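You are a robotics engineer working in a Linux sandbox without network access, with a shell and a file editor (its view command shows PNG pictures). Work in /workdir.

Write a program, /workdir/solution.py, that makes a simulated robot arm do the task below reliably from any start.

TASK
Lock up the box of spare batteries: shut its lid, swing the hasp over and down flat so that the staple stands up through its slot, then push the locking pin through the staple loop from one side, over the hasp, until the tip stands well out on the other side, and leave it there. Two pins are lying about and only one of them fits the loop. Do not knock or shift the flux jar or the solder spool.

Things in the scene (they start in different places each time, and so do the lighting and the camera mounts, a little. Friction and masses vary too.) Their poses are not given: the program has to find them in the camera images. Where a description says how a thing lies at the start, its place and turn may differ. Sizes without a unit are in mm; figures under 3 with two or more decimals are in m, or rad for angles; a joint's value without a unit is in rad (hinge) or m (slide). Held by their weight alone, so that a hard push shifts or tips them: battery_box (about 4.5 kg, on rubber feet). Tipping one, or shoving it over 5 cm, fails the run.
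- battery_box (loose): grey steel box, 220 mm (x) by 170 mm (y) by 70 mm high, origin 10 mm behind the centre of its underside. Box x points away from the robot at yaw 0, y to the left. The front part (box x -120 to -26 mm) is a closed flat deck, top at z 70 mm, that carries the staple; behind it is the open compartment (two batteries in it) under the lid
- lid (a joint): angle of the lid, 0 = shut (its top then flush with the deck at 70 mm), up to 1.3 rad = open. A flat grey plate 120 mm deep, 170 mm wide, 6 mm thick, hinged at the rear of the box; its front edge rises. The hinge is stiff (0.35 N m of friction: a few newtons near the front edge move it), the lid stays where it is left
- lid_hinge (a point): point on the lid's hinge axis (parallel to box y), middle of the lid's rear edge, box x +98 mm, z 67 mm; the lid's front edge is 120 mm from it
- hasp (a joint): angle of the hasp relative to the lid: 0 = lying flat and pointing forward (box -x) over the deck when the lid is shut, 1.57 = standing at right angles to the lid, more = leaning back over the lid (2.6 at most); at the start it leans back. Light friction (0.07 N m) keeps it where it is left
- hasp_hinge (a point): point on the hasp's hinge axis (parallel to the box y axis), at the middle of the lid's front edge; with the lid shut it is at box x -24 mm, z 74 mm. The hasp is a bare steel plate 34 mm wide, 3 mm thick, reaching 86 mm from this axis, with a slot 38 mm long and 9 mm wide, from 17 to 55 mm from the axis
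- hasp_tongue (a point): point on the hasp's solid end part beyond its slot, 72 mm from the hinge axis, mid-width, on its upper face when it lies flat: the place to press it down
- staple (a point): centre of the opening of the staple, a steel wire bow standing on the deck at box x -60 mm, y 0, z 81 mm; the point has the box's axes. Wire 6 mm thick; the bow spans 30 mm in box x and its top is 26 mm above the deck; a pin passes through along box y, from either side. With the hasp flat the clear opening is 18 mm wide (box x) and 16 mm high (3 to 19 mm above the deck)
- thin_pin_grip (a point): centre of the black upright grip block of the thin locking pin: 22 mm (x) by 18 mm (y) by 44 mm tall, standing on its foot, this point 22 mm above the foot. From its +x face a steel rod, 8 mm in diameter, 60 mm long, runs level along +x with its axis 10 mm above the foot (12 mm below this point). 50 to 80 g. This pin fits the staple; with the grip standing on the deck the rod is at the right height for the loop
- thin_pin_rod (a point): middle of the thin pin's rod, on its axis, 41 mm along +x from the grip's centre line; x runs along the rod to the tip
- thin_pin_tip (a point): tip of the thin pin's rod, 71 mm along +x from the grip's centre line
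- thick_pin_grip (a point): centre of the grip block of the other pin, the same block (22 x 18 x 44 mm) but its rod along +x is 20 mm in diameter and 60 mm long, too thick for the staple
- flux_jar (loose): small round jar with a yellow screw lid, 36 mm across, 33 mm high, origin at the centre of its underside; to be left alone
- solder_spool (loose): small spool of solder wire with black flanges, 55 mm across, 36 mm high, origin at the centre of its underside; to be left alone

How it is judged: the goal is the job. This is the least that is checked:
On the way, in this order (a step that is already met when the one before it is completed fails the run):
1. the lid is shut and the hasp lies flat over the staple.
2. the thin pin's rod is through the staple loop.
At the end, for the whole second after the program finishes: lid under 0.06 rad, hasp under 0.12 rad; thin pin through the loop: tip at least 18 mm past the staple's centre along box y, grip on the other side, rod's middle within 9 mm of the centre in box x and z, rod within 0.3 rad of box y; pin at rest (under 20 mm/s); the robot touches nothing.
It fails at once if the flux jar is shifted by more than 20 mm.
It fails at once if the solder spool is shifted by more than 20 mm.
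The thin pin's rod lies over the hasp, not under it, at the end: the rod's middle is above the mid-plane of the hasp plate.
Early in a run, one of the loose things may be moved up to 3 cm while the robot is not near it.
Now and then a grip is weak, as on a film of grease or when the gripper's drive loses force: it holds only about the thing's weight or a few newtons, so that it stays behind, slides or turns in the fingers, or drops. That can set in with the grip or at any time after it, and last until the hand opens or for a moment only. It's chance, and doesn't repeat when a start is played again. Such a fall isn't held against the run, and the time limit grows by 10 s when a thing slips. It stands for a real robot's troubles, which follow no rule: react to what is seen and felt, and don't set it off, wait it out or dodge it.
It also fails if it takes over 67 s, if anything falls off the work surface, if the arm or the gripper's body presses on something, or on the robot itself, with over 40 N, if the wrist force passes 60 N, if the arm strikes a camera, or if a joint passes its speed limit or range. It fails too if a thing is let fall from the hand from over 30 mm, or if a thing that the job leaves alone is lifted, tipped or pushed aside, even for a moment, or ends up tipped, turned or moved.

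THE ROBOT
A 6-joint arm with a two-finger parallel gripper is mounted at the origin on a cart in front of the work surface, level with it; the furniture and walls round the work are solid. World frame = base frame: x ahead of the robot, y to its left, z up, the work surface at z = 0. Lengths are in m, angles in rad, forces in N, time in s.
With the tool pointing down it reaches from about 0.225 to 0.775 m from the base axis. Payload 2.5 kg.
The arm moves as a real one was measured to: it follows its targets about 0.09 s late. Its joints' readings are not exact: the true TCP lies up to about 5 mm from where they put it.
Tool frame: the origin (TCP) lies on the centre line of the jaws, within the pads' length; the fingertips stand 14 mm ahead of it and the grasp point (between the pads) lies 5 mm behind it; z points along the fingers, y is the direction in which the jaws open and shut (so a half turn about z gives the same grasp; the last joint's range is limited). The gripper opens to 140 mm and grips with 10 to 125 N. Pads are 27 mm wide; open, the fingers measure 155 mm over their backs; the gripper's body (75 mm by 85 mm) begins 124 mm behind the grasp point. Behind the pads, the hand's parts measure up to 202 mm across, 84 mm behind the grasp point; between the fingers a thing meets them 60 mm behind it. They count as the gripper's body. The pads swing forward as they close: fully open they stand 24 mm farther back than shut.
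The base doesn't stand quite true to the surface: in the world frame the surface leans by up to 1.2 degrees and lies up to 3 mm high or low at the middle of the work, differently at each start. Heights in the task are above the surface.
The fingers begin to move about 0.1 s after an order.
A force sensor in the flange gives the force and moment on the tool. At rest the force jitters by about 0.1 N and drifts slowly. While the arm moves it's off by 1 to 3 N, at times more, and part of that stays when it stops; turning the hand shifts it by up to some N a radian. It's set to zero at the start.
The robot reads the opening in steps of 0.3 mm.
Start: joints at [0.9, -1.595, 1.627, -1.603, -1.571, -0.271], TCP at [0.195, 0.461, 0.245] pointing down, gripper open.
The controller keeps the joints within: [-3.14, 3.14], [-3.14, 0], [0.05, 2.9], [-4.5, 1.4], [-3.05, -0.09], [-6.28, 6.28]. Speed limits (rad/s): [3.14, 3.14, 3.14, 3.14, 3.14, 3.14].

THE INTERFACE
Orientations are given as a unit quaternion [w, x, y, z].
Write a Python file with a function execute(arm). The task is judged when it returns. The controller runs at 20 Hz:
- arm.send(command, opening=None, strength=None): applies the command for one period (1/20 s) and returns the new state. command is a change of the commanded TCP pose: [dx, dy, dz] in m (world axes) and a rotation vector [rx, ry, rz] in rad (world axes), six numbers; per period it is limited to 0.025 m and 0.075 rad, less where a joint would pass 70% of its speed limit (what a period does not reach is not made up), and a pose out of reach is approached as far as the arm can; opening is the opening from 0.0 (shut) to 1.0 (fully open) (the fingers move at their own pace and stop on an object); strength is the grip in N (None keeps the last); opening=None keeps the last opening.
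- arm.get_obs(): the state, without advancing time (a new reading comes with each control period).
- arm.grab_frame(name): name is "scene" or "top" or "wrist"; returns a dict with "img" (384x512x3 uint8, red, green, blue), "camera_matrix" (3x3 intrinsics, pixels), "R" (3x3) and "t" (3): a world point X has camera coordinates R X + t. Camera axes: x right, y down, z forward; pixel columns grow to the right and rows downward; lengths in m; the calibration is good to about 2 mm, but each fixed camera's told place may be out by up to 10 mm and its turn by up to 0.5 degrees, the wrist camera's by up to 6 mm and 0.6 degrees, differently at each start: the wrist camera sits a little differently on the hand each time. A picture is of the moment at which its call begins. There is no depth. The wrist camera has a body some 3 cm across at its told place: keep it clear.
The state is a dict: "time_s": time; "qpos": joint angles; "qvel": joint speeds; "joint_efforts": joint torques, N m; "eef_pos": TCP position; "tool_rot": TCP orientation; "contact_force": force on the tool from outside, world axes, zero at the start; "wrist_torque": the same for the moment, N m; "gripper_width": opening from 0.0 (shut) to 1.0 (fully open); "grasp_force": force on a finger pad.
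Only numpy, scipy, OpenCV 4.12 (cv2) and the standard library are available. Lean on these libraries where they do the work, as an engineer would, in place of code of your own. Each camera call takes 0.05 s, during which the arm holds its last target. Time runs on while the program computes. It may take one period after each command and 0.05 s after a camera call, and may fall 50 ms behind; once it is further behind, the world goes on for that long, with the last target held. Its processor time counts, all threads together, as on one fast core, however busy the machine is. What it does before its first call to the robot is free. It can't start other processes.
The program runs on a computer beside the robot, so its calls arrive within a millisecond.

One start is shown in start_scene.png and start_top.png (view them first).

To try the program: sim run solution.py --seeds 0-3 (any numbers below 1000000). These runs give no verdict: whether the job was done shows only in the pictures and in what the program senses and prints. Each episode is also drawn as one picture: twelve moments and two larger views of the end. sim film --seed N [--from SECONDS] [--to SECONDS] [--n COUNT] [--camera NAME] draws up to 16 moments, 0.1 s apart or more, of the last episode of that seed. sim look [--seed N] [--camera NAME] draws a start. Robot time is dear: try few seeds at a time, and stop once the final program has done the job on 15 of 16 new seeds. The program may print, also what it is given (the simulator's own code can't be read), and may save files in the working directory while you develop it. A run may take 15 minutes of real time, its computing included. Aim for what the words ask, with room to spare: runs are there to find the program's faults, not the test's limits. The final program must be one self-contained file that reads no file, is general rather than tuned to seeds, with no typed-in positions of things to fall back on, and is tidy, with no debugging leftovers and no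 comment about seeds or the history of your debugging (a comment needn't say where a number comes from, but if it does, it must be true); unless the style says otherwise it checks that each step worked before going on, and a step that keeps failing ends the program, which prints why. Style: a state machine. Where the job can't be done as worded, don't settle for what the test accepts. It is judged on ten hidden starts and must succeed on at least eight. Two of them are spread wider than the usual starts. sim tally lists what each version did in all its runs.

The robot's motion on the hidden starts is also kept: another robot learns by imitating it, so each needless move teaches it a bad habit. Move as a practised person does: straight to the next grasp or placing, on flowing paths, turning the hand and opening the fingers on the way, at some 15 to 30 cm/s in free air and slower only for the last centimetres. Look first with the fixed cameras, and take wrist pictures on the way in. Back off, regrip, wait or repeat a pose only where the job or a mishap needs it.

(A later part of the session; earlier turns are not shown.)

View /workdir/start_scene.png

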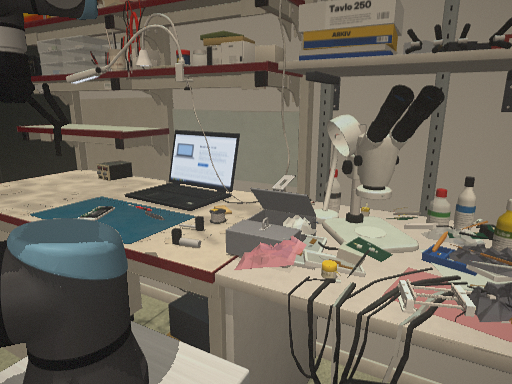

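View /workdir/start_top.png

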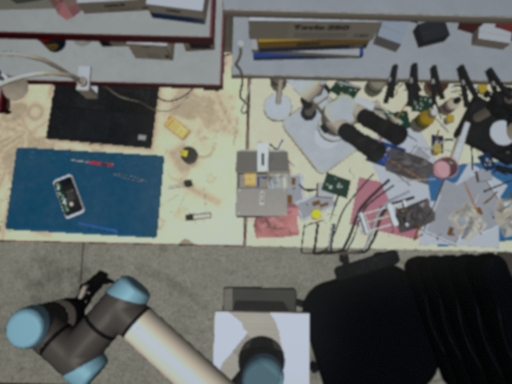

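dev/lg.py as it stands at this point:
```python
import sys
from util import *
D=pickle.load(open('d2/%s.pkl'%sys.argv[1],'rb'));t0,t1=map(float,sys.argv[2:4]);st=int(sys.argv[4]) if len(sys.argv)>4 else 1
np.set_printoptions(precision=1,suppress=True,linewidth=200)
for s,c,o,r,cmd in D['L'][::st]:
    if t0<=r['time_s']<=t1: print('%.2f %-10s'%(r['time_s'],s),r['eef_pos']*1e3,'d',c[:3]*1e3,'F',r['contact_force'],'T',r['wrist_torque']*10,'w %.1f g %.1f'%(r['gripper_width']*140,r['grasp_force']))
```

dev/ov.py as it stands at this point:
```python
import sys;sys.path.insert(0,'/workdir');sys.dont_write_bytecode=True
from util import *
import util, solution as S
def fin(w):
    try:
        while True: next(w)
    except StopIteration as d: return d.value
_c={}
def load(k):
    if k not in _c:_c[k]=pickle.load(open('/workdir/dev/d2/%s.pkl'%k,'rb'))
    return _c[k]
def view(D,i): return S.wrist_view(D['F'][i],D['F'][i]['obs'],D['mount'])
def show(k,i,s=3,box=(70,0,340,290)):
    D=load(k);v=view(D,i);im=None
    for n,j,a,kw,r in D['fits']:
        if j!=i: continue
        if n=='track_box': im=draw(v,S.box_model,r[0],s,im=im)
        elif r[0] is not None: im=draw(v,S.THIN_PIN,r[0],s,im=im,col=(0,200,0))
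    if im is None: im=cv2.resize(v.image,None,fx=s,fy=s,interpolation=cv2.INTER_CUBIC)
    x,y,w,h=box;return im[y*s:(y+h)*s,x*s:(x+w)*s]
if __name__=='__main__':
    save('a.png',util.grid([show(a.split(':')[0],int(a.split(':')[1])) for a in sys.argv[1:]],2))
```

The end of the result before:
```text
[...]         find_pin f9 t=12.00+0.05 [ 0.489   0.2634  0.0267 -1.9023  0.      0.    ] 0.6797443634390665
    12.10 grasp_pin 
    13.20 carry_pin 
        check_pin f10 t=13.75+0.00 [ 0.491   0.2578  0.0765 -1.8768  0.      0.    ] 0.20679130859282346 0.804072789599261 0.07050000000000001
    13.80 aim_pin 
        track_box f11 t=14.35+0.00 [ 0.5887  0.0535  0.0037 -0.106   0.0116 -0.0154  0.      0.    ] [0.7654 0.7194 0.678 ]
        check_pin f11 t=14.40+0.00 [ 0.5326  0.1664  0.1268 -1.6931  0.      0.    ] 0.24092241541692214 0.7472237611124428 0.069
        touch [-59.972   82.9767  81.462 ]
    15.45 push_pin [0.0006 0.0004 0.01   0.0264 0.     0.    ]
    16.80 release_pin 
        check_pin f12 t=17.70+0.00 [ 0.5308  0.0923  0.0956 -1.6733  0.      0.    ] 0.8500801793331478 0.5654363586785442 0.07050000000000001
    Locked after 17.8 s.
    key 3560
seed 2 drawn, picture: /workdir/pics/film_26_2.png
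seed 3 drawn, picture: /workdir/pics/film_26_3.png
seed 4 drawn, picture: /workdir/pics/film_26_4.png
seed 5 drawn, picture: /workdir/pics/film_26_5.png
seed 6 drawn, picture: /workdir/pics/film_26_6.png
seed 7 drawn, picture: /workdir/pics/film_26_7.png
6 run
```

```bash
cd /workdir; sim film --seed 7 --from 2.3 --to 3.8 --n 16 --camera scene; cd dev; python3 lg.py 3560 2.3 4.5 2; python3 lg.py 3746 11.9 12.8;  python3 lg.py 3483 9.8 13.8 3; python3 ov.py 3746:8 3483:9 3483:12 3483:14
```

View /workdir/dev/a.png

```text
picture: /workdir/pics/part_0_7.png
2.35 size_up    [550.5 193.2 240.8] d [ 8.1 -6.7 -0.2] F [-4.1 -2.4 -0.1] T [-1.   0.4 -0.7] w 0.0 g 0.0
2.50 size_up    [570.3 176.4 239.8] d [ 5.3 -5.8 -0.5] F [-3.5 -1.9  0. ] T [-0.   1.2 -0.7] w 0.0 g 0.0
2.60 size_up    [578.1 167.8 239.2] d [ 3.  -5.  -0.8] F [-4.  -3.1  0.4] T [-0.6  0.5 -0.7] w 0.0 g 0.0
2.70 shut_lid   [584.5 157.7 237.6] d [ 2.3 -4.9 -1.7] F [-3.1 -2.4  1.3] T [-0.7  0.4 -0.6] w 0.0 g 0.0
2.80 shut_lid   [589.4 147.8 234. ] d [ 2.1 -5.2 -4.5] F [-4.2 -2.6  1. ] T [-0.7  0.8 -0.6] w 0.0 g 0.0
2.90 shut_lid   [593.8 137.5 225.5] d [ 1.9 -5.4 -7.3] F [-4.6 -2.6  0.6] T [-0.6  0.7 -0.6] w 0.0 g 0.0
3.00 shut_lid   [597.6 126.8 211.6] d [ 1.8 -5.4 -8.2] F [-4.  -3.6  0.9] T [-0.8  1.  -0.7] w 0.0 g 0.0
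3.10 shut_lid   [601.1 116.  195.5] d [ 1.4 -5.1 -7.9] F [-3.8 -3.4 -0.8] T [-1.   0.9 -0.7] w 0.0 g 0.0
3.20 shut_lid   [603.6 106.  179.8] d [-0.3 -3.3 -6.6] F [-3.3 -4.1  0.2] T [-1.6  0.2 -0.6] w 0.0 g 0.0
3.30 shut_lid   [603.1  99.3 166.3] d [-2.5 -0.9 -4.9] F [-3.3 -4.2  0.2] T [-1.9 -0.1 -0.7] w 0.0 g 0.0
3.40 shut_lid   [598.7  96.8 156. ] d [-3.4  0.3 -4.3] F [-4.  -3.6  0.9] T [-1.5  0.6 -0.7] w 0.0 g 0.0
3.50 shut_lid   [592.7  97.1 147.4] d [-3.   0.4 -4.6] F [-1.9 -2.8  1.6] T [-0.2 -6.1 -0.8] w -0.0 g 0.9
3.60 shut_lid   [586.7  97.8 138.4] d [-2.5  0.3 -4.8] F [-3.2 -2.2  1.7] T [-0.8 -2.6 -0.7] w -0.0 g 0.7
3.70 shut_lid   [581.5  98.4 128.8] d [-2.   0.2 -5.1] F [-2.6 -3.6  1.2] T [-0.9 -2.3 -0.8] w -0.0 g 0.7
3.80 shut_lid   [577.4  98.9 118.7] d [-1.4  0.2 -4.9] F [-2.7 -3.1  1.3] T [-0.9 -2.4 -0.7] w -0.0 g 0.6
3.90 shut_lid   [574.4  99.3 108.9] d [-0.8  0.1 -3.9] F [-3.7 -3.2  2.3] T [-0.7 -2.4 -0.9] w -0.0 g 0.6
4.00 shut_lid   [572.6  99.5 101. ] d [-0.4  0.1 -2.5] F [-2.5 -2.9  1.2] T [-0.7 -2.3 -0.8] w -0.0 g 0.6
4.10 shut_lid   [571.7  99.6  95.7] d [-0.1  0.  -1.4] F [-3.3 -3.   1.5] T [-0.8 -2.3 -0.8] w -0.0 g 0.6
4.20 shut_lid   [571.5  99.7  92.7] d [-0.   0.  -0.9] F [-3.2 -3.6  1.6] T [-0.7 -2.4 -0.8] w -0.0 g 0.6
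4.30 shut_lid   [571.4  99.7  90.8] d [-0.   0.  -0.7] F [-3.3 -3.1  1.9] T [-0.4 -2.4 -0.8] w 0.0 g 0.6
4.40 shut_lid   [571.6  99.7  90.1] d [ 0.2 -0.1  1.9] F [-9.5 -3.2 17.3] T [ 0.7 19.8 -0.3] w 0.0 g 8.6
11.90 grasp_pin  [655.3 163.5  71.4] d [ 0.   0.  -1.5] F [-2.2  0.3  0.8] T [-0.1  0.3 -0.4] w 26.9 g 0.0
11.95 grasp_pin  [655.3 163.6  69.9] d [ 0.   0.  -1.5] F [-1.6 -0.1  0.3] T [-0.1  0.3 -0.3] w 26.9 g 0.0
12.00 grasp_pin  [655.3 163.6  68.4] d [ 0.   0.  -1.5] F [-2.2  0.3  0.7] T [-0.2  0.2 -0.2] w 26.9 g 0.0
12.05 grasp_pin  [655.3 163.6  66.9] d [ 0.   0.  -1.5] F [-2.   0.4  0.7] T [-0.2  0.2 -0.4] w 26.9 g 0.0
12.10 grasp_pin  [655.3 163.5  65.4] d [ 0.   0.  -1.5] F [-2.1  0.1  0.6] T [-0.2  0.3 -0.4] w 26.9 g 0.0
12.15 grasp_pin  [655.3 163.6  63.9] d [ 0.   0.  -1.5] F [-1.7  0.2  0.5] T [-0.1  0.3 -0.5] w 26.9 g 0.0
12.20 grasp_pin  [655.3 163.6  62.4] d [ 0.   0.  -1.5] F [-1.8  0.1  0.7] T [-0.3  0.3 -0.4] w 26.9 g 0.0
12.25 grasp_pin  [655.3 163.6  60.9] d [ 0.   0.  -1.5] F [-1.6 -0.2  0.6] T [-0.3  0.4 -0.4] w 26.9 g 0.0
12.30 grasp_pin  [655.3 163.5  59.4] d [ 0.   0.  -1.5] F [-1.6  0.1  0.9] T [-0.3  0.2 -0.4] w 26.9 g 0.0
12.35 grasp_pin  [655.3 163.6  57.9] d [ 0.   0.  -1.5] F [-1.5 -0.5  1.4] T [-0.4  0.1 -0.4] w 26.9 g 0.0
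12.40 grasp_pin  [655.3 163.6  56.4] d [ 0.   0.  -1.5] F [-2.1  0.3  1.4] T [-0.4  0.1 -0.5] w 26.9 g 0.0
12.45 grasp_pin  [655.3 163.6  54.9] d [ 0.   0.  -1.5] F [-1.4  0.4  1.5] T [-0.3 -0.6 -0.2] w 26.9 g 0.3
12.50 grasp_pin  [655.4 163.6  53.5] d [ 0.   0.  -1.5] F [-0.7  0.9  2.2] T [ 1.3 -1.7 -0.4] w 26.9 g 0.7
12.55 grasp_pin  [655.5 163.6  52.1] d [ 0.   0.  -1.5] F [-0.3  1.   3. ] T [ 2.3 -2.1 -0.5] w 26.9 g 0.9
12.60 grasp_pin  [655.6 163.7  50.7] d [ 0.   0.  -1.5] F [-0.7  0.9  6.2] T [ 3.1 -0.2 -0.6] w 26.9 g 2.3
12.65 grasp_pin  [655.8 163.7  49.5] d [ 0.   0.  -1.5] F [-1.8  1.2 11. ] T [ 3.1  3.4 -0.7] w 26.9 g 3.9
12.70 grasp_pin  [656.1 163.7  48.6] d [0.4 0.2 3.4] F [3.2 1.4 5.3] T [  3.5 -14.1  -0.5] w 26.9 g 3.7
12.75 survey     [656.1 163.8  49.1] d [0.  0.  0.3] F [ 2.   0.8 -0.4] T [  1.9 -12.2  -0.4] w 26.9 g 2.7
12.80 survey     [656.1 163.8  49.9] d [0.  0.  1.5] F [ 1.2  0.7 -3. ] T [  1.5 -10.2  -0.2] w 26.9 g 1.8
9.90 grasp_pin  [509.5 164.7  43. ] d [ 0.   0.  -3.8] F [ 3.3 -0.7  0.1] T [-0.9 -2.  -1. ] w 37.9 g 0.0
10.05 grasp_pin  [509.5 164.7  32.6] d [ 0.   0.  -1.3] F [ 3.4 -1.2  0.3] T [-1.  -2.1 -1.1] w 37.9 g 0.0
10.20 grasp_pin  [509.5 164.7  29.1] d [ 0.  0. -0.] F [ 3.6 -1.3  0. ] T [-0.8 -2.1 -1.1] w 37.9 g 0.0
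10.35 carry_pin  [509.7 164.7  29. ] d [0.  0.  0.3] F [ 3.8 -1.2  0.8] T [-1.  -2.9 -1.1] w 17.2 g 20.6
10.50 carry_pin  [509.3 164.7  31.7] d [0. 0. 5.] F [ 3.5 -0.5 -1.8] T [-1.1 -2.3 -1.1] w 17.2 g 20.4
10.65 carry_pin  [509.3 164.7  48.7] d [ 0.   0.  10.3] F [ 3.3 -0.7 -2.4] T [-1.2 -2.1 -1.1] w 17.2 g 20.4
10.80 carry_pin  [509.6 164.7  79.9] d [-0.1 -0.1 11.9] F [ 4.3 -0.9 -1.2] T [-0.9 -2.1 -1.1] w 17.5 g 16.5
11.00 aim_pin    [509.1 163.7 113.4] d [-0.8 -1.6  6.2] F [ 3.7 -0.9  0. ] T [-1.  -2.5 -0.9] w 17.5 g 16.3
11.15 aim_pin    [506.9 158.6 129.1] d [-1.4 -2.9  0.3] F [ 4.5 -0.9 -0.1] T [-0.8 -2.5 -1.4] w 17.5 g 16.3
11.30 aim_pin    [502.6 150.  130.7] d [-1.4 -3.  -0. ] F [ 3.7 -0.6 -0.9] T [-1.2 -2.5 -1.6] w 17.5 g 16.3
11.45 aim_pin    [498.2 141.1 130.6] d [-1.4 -3.  -0. ] F [ 3.4 -2.2 -0.1] T [-1.9 -2.4 -1.7] w 17.5 g 16.3
11.60 aim_pin    [494.  132.1 130.5] d [-1.4 -3.  -0. ] F [ 4.  -1.9 -0.1] T [-1.9 -2.6 -2. ] w 17.5 g 16.3
11.75 aim_pin    [489.7 123.2 130.4] d [-1.4 -3.  -0. ] F [ 3.  -4.  -1.6] T [-2.5 -2.  -1.9] w 17.5 g 16.3
11.90 aim_pin    [485.4 114.2 130.3] d [-1.4 -3.  -0. ] F [ 3.7 -4.8 -0.6] T [-2.5 -2.1 -2.1] w 17.5 g 16.3
12.10 aim_pin    [480.7 104.  129.8] d [-1.  -2.4 -0.9] F [ 3.7 -3.7 -0. ] T [-2.5 -2.1 -2.2] w 17.5 g 16.3
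12.25 aim_pin    [478.6  98.6 126.6] d [-0.3 -1.5 -2.4] F [ 3.2 -5.   0.3] T [-3.5 -1.6 -2.4] w 17.5 g 16.3
12.40 aim_pin    [477.5  93.7 119.5] d [-0.4 -1.9 -2.6] F [ 3.4 -5.2  0.4] T [-3.2 -1.8 -2.6] w 17.5 g 16.3
12.55 aim_pin    [476.5  88.6 111.9] d [-0.2 -1.  -2.2] F [ 2.4 -5.4 -0.6] T [-3.4 -1.5 -2.2] w 17.5 g 16.3
12.70 aim_pin    [475.9  86.1 105.7] d [-0.  -0.  -1.4] F [ 2.8 -5.1 -0.4] T [-3.6 -1.7 -2.3] w 17.5 g 16.3
12.85 aim_pin    [475.9  85.8 101.7] d [ 0.   0.  -0.8] F [ 2.8 -4.9  0.1] T [-3.2 -1.8 -2.3] w 17.5 g 16.3
13.00 aim_pin    [475.9  85.8  99.2] d [ 0.   0.  -0.8] F [ 2.7 -5.2 -0.2] T [-3.3 -1.8 -2.5] w 17.5 g 16.3
13.15 aim_pin    [476.   85.8  97. ] d [ 0.   0.  -0.8] F [ 1.9 -5.3  1.7] T [-3.8  0.3 -2.3] w 17.5 g 16.3
13.30 aim_pin    [476.   85.8  94.9] d [ 0.   0.  -0.8] F [ 2.4 -5.1  1.9] T [-3.1 -0.2 -2.6] w 17.5 g 16.3
13.45 aim_pin    [476.   85.8  92.7] d [ 0.   0.  -0.5] F [ 2.5 -5.2  1.8] T [-3.3 -0.2 -2.5] w 17.5 g 16.3
13.60 aim_pin    [476.   85.8  91.2] d [ 0.   0.  -0.1] F [ 2.4 -4.8  1.8] T [-3.1 -0.7 -2.4] w 17.5 g 16.3
13.75 survey     [476.   85.8  90.9] d [0. 0. 0.] F [ 2.5 -5.2  1.9] T [-3.2 -0.4 -2.6] w 17.5 g 16.3
```

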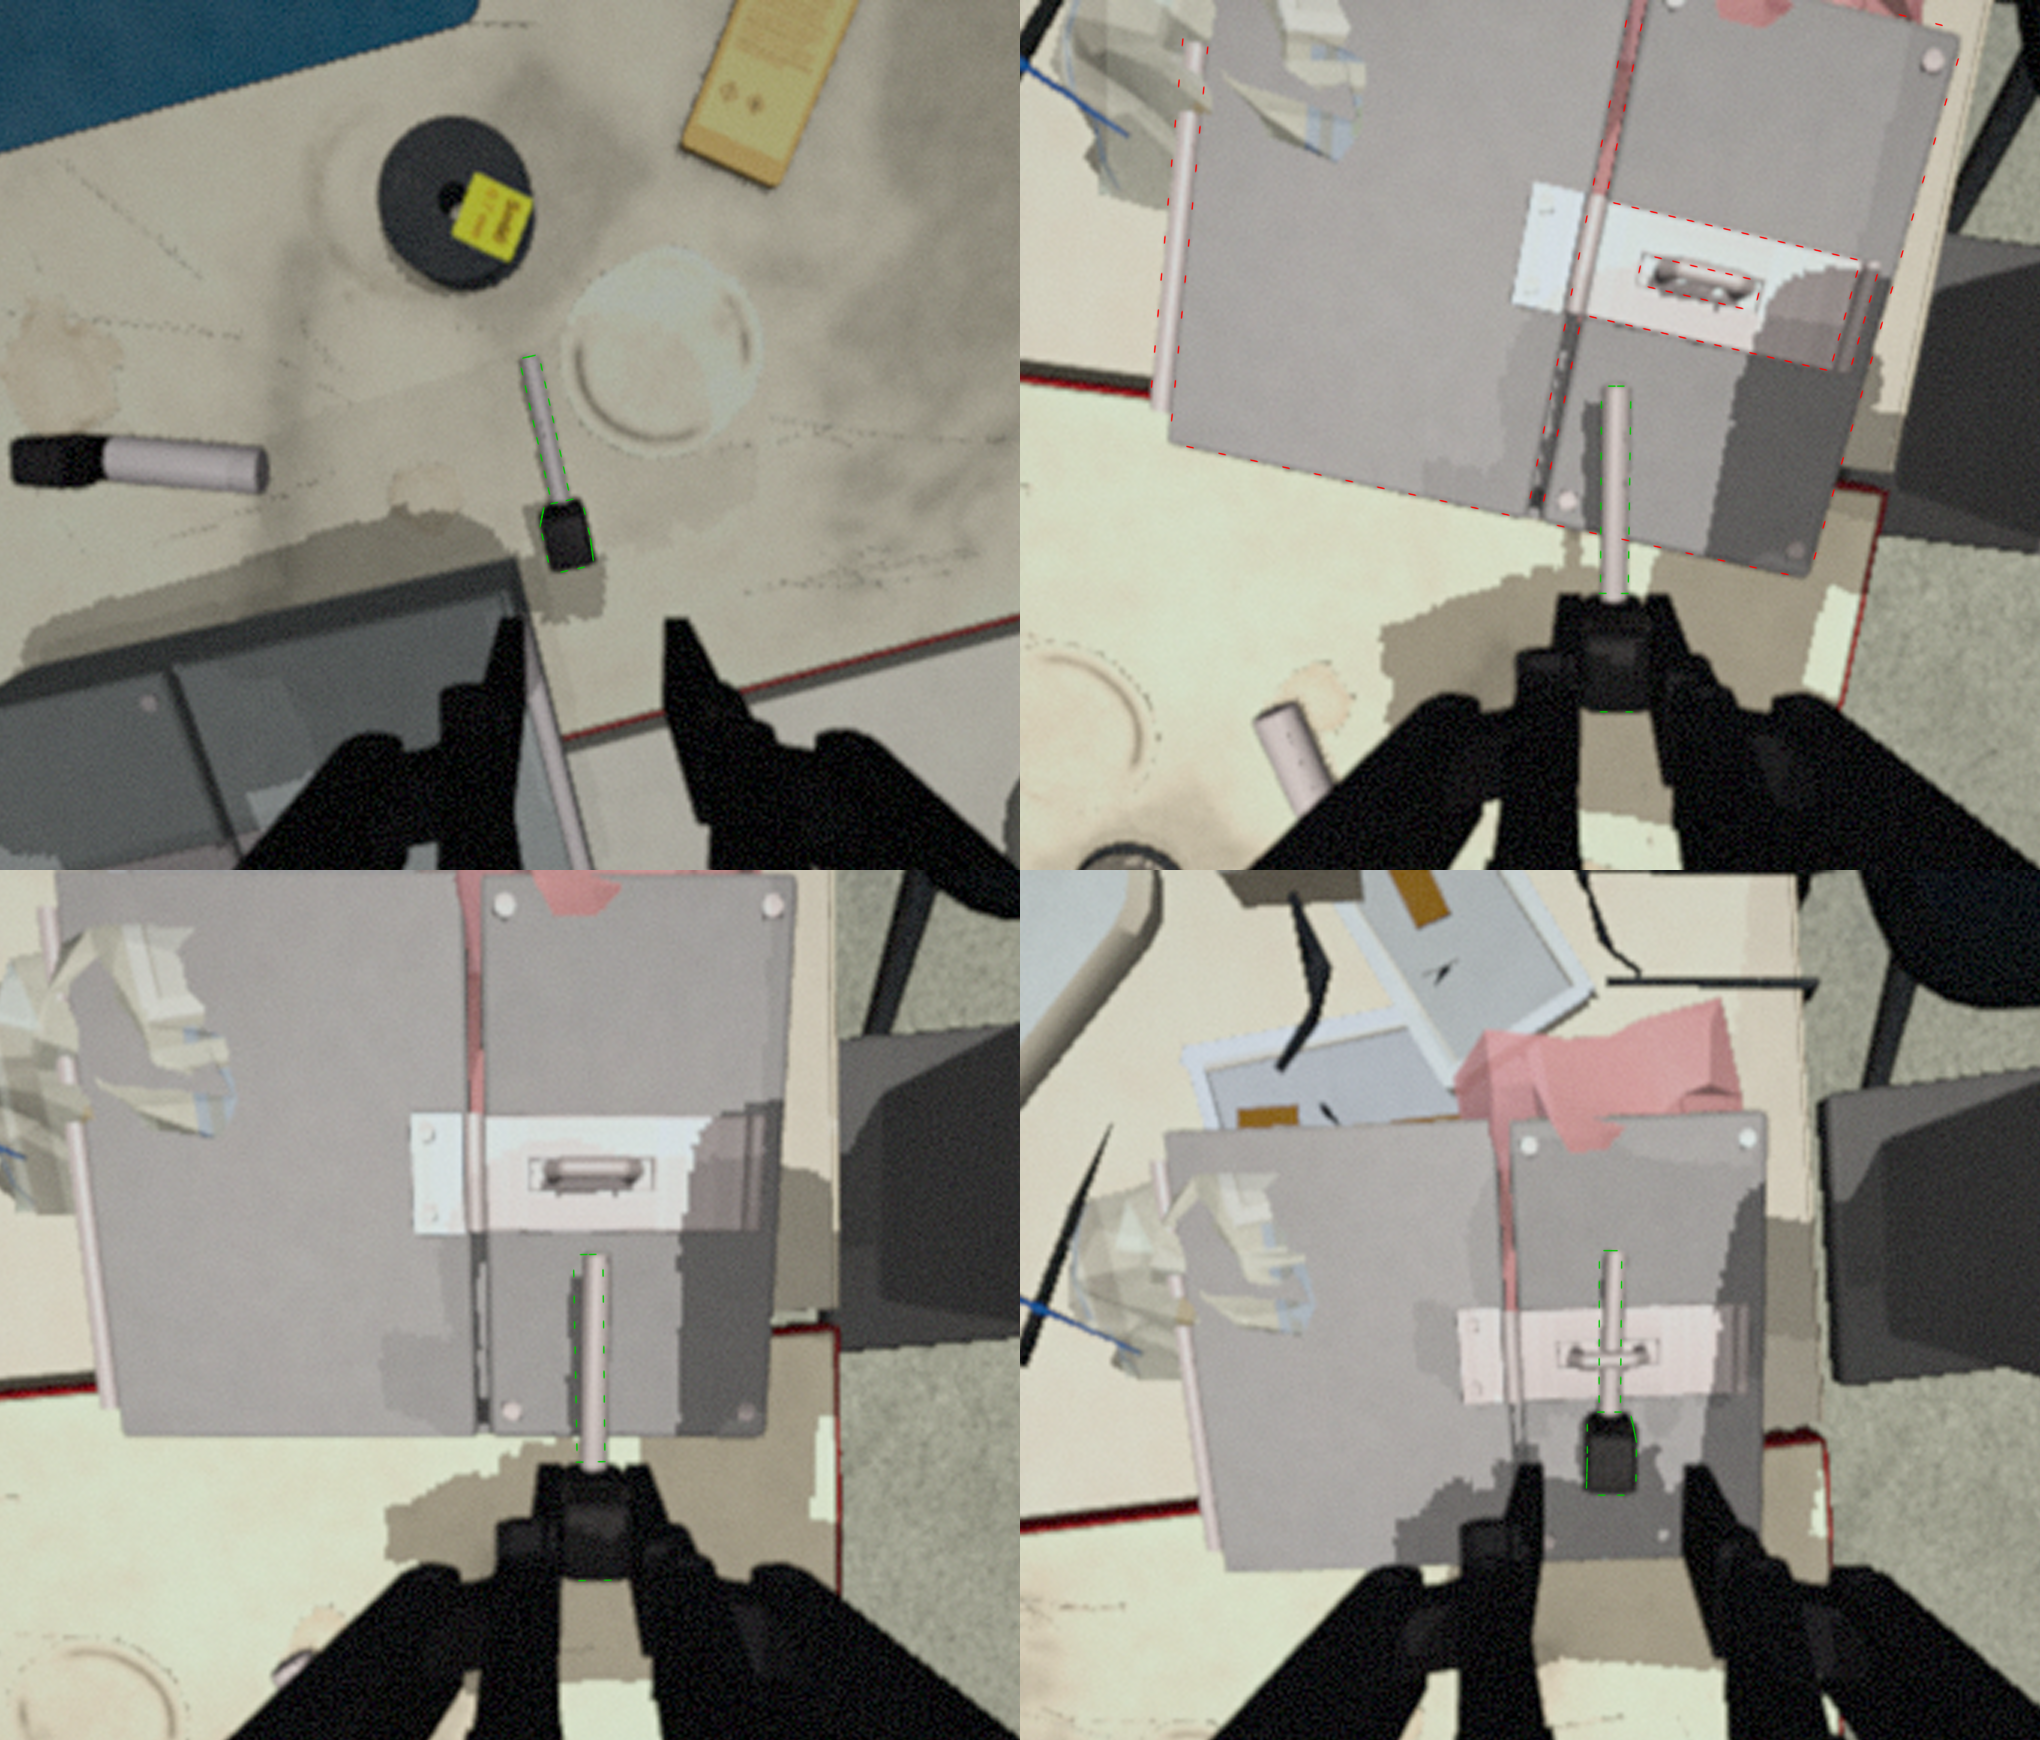

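View /workdir/pics/part_0_7.png

```bash
cd /workdir/dev; export OPENBLAS_NUM_THREADS=1; cat > t_chk.py <<'E'
from ov import *
import glob,os
for f in sorted(glob.glob('d2/*.pkl')):
    k=os.path.basename(f)[:4];D=load(k)
    for n,i,a,kw,r in D['fits']:
        if n=='check_pin':
            o=''
            for w in((.15,6,6),(.4,6,6),(1.2,5,5)):
                S.STEEL_ON_BOX=w;p,b,rod,reach=fin(S.check_pin(view(D,i),*a))
                d=(S.rod_tip(p)-S.rod_tip(a[0]))@S.pin_axes(a[0])*1e3
                o+='| %5.1f %5.1f b%.2f r%.2f L%.0f '%(d[0],d[1],b,rod,reach*1e3)
            print(k,i,D['F'][i]['state'][:5],o)
E
python3 t_chk.py
```

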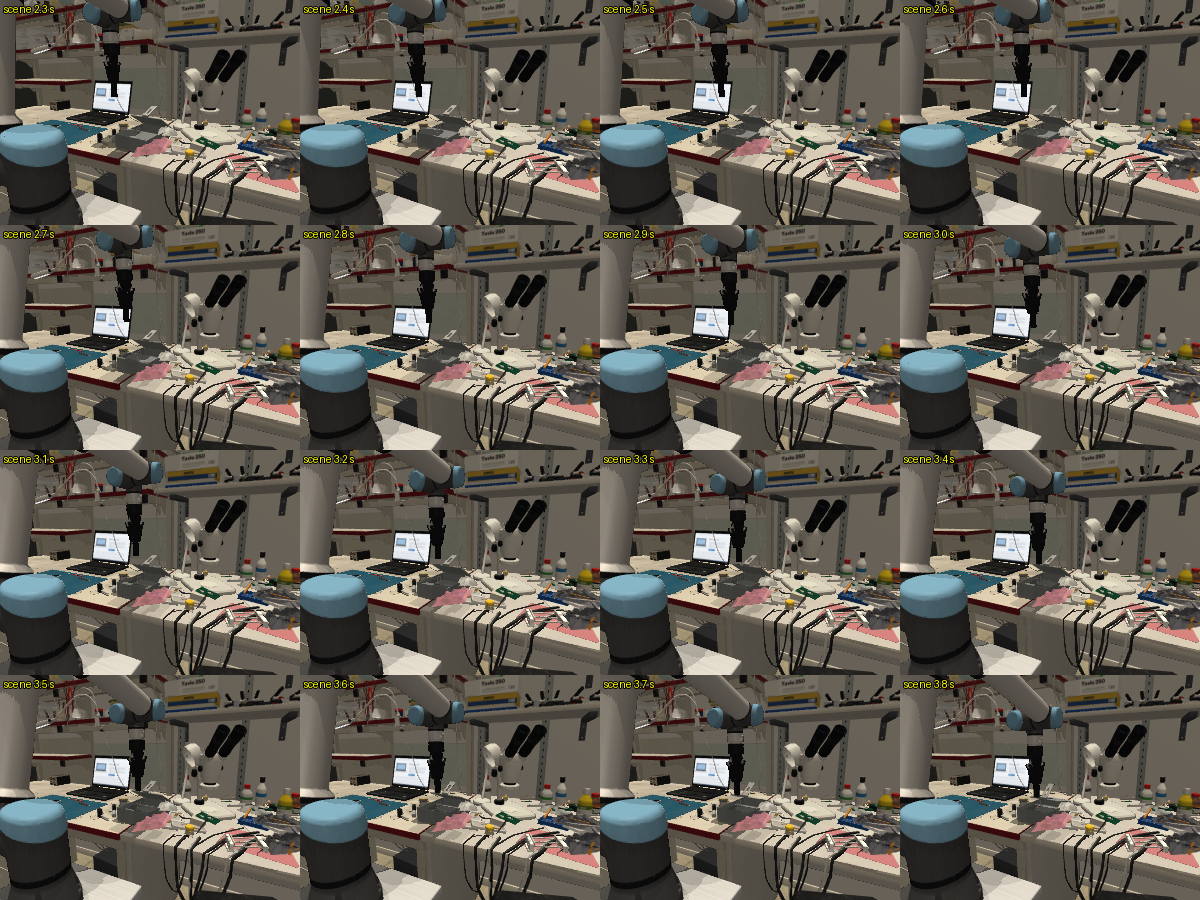

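```text
3448 8 carry |   0.2   0.0 b0.26 r0.96 L69 |   0.3   0.1 b0.25 r0.96 L69 |   0.4   0.0 b0.23 r0.96 L69 
3448 9 aim_p |   0.1   0.3 b0.36 r0.88 L69 |   0.0   0.2 b0.33 r0.90 L69 |   0.1  -0.1 b0.24 r0.87 L69 
3448 10 relea |  -0.2   0.3 b0.69 r0.52 L70 |  -0.1   0.3 b0.79 r0.55 L70 |   0.0   0.7 b0.81 r0.44 L70 
3483 8 carry |  -0.6  -0.7 b0.41 r0.90 L69 |  -0.6  -0.7 b0.40 r0.90 L70 |  -0.6  -0.5 b0.29 r0.90 L70 
3483 9 aim_p |   0.3   0.1 b0.29 r0.90 L69 |   0.3   0.0 b0.28 r0.91 L69 |   0.2  -0.0 b0.25 r0.47 L69 
3483 12 carry |   0.2  -0.6 b0.29 r0.92 L69 |   0.2  -0.7 b0.28 r0.92 L69 |   0.1   1.6 b0.27 r0.48 L63 
3483 13 aim_p |   0.1  -2.0 b0.29 r0.90 L69 |   0.0  -2.0 b0.28 r0.91 L69 |   0.0  -0.1 b0.24 r0.51 L64 
3483 14 relea |  -0.1  -2.9 b0.64 r0.62 L70 |   0.0  -2.9 b0.69 r0.65 L70 |   0.1  -1.6 b0.64 r0.65 L69 
3537 8 carry |  -1.3  -0.6 b0.20 r0.77 L70 |  -1.3  -0.6 b0.19 r0.79 L70 |  -1.2  -0.3 b0.13 r0.94 L69 
3537 9 aim_p |   0.2  -0.0 b0.12 r0.80 L69 |   0.1  -0.0 b0.12 r0.81 L69 |   0.2  -0.0 b0.06 r0.85 L69 
3537 10 relea |  -0.1  -0.1 b0.75 r0.54 L69 |  -0.1  -0.2 b0.80 r0.54 L75 |  -0.3  -0.5 b0.82 r0.45 L76 
3560 10 carry |   0.9   0.5 b0.42 r0.95 L69 |   0.9   0.5 b0.39 r0.95 L69 |   0.7   1.2 b0.21 r0.80 L70 
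3560 11 aim_p |   0.2  -0.4 b0.34 r0.89 L70 |   0.1  -0.4 b0.32 r0.88 L69 |   0.1   1.0 b0.24 r0.75 L69 
3560 12 relea |  -0.1  -1.4 b0.64 r0.51 L69 |  -0.0  -1.3 b0.80 r0.58 L69 |   0.1  -0.3 b0.85 r0.57 L70 
3747 8 carry |  -2.0  -0.7 b0.31 r0.96 L70 |  -2.9  -0.7 b0.32 r0.96 L72 |  -2.6  -0.6 b0.23 r0.97 L72 
3747 9 aim_p |   0.9   0.9 b0.33 r0.83 L70 |   0.8   0.9 b0.34 r0.83 L72 |  -0.1   0.9 b0.26 r0.84 L72 
3747 10 relea |   2.3  -1.3 b0.84 r0.51 L69 |   1.7  -1.2 b0.81 r0.53 L70 |   1.6  -1.1 b0.79 r0.51 L70 
3888 9 carry |   0.7   0.1 b0.29 r0.97 L69 |   0.6   0.1 b0.29 r0.97 L69 |   0.4   0.1 b0.30 r0.97 L69 
3888 10 aim_p |   0.4  -0.0 b0.25 r0.94 L69 |   0.3  -0.0 b0.27 r0.94 L70 |  -0.2   0.4 b0.33 r0.83 L72 
3888 11 relea |   0.6  -0.6 b0.71 r0.49 L70 |   0.5  -0.6 b0.80 r0.52 L70 |   0.5  -0.3 b0.83 r0.61 L70 
3927 8 carry |   0.7   0.2 b0.16 r0.85 L69 |   0.4   0.1 b0.05 r0.85 L69 |   0.7   0.1 b0.20 r0.89 L69 
3927 9 aim_p |   0.5   0.1 b0.29 r0.81 L69 |   0.3   0.2 b0.24 r0.83 L69 |   0.1   0.1 b0.17 r0.62 L69 
3927 10 relea |  -0.5  -0.8 b0.49 r0.45 L70 |  -0.1  -0.8 b0.64 r0.49 L69 |  -0.0  -1.0 b0.73 r0.40 L69
```

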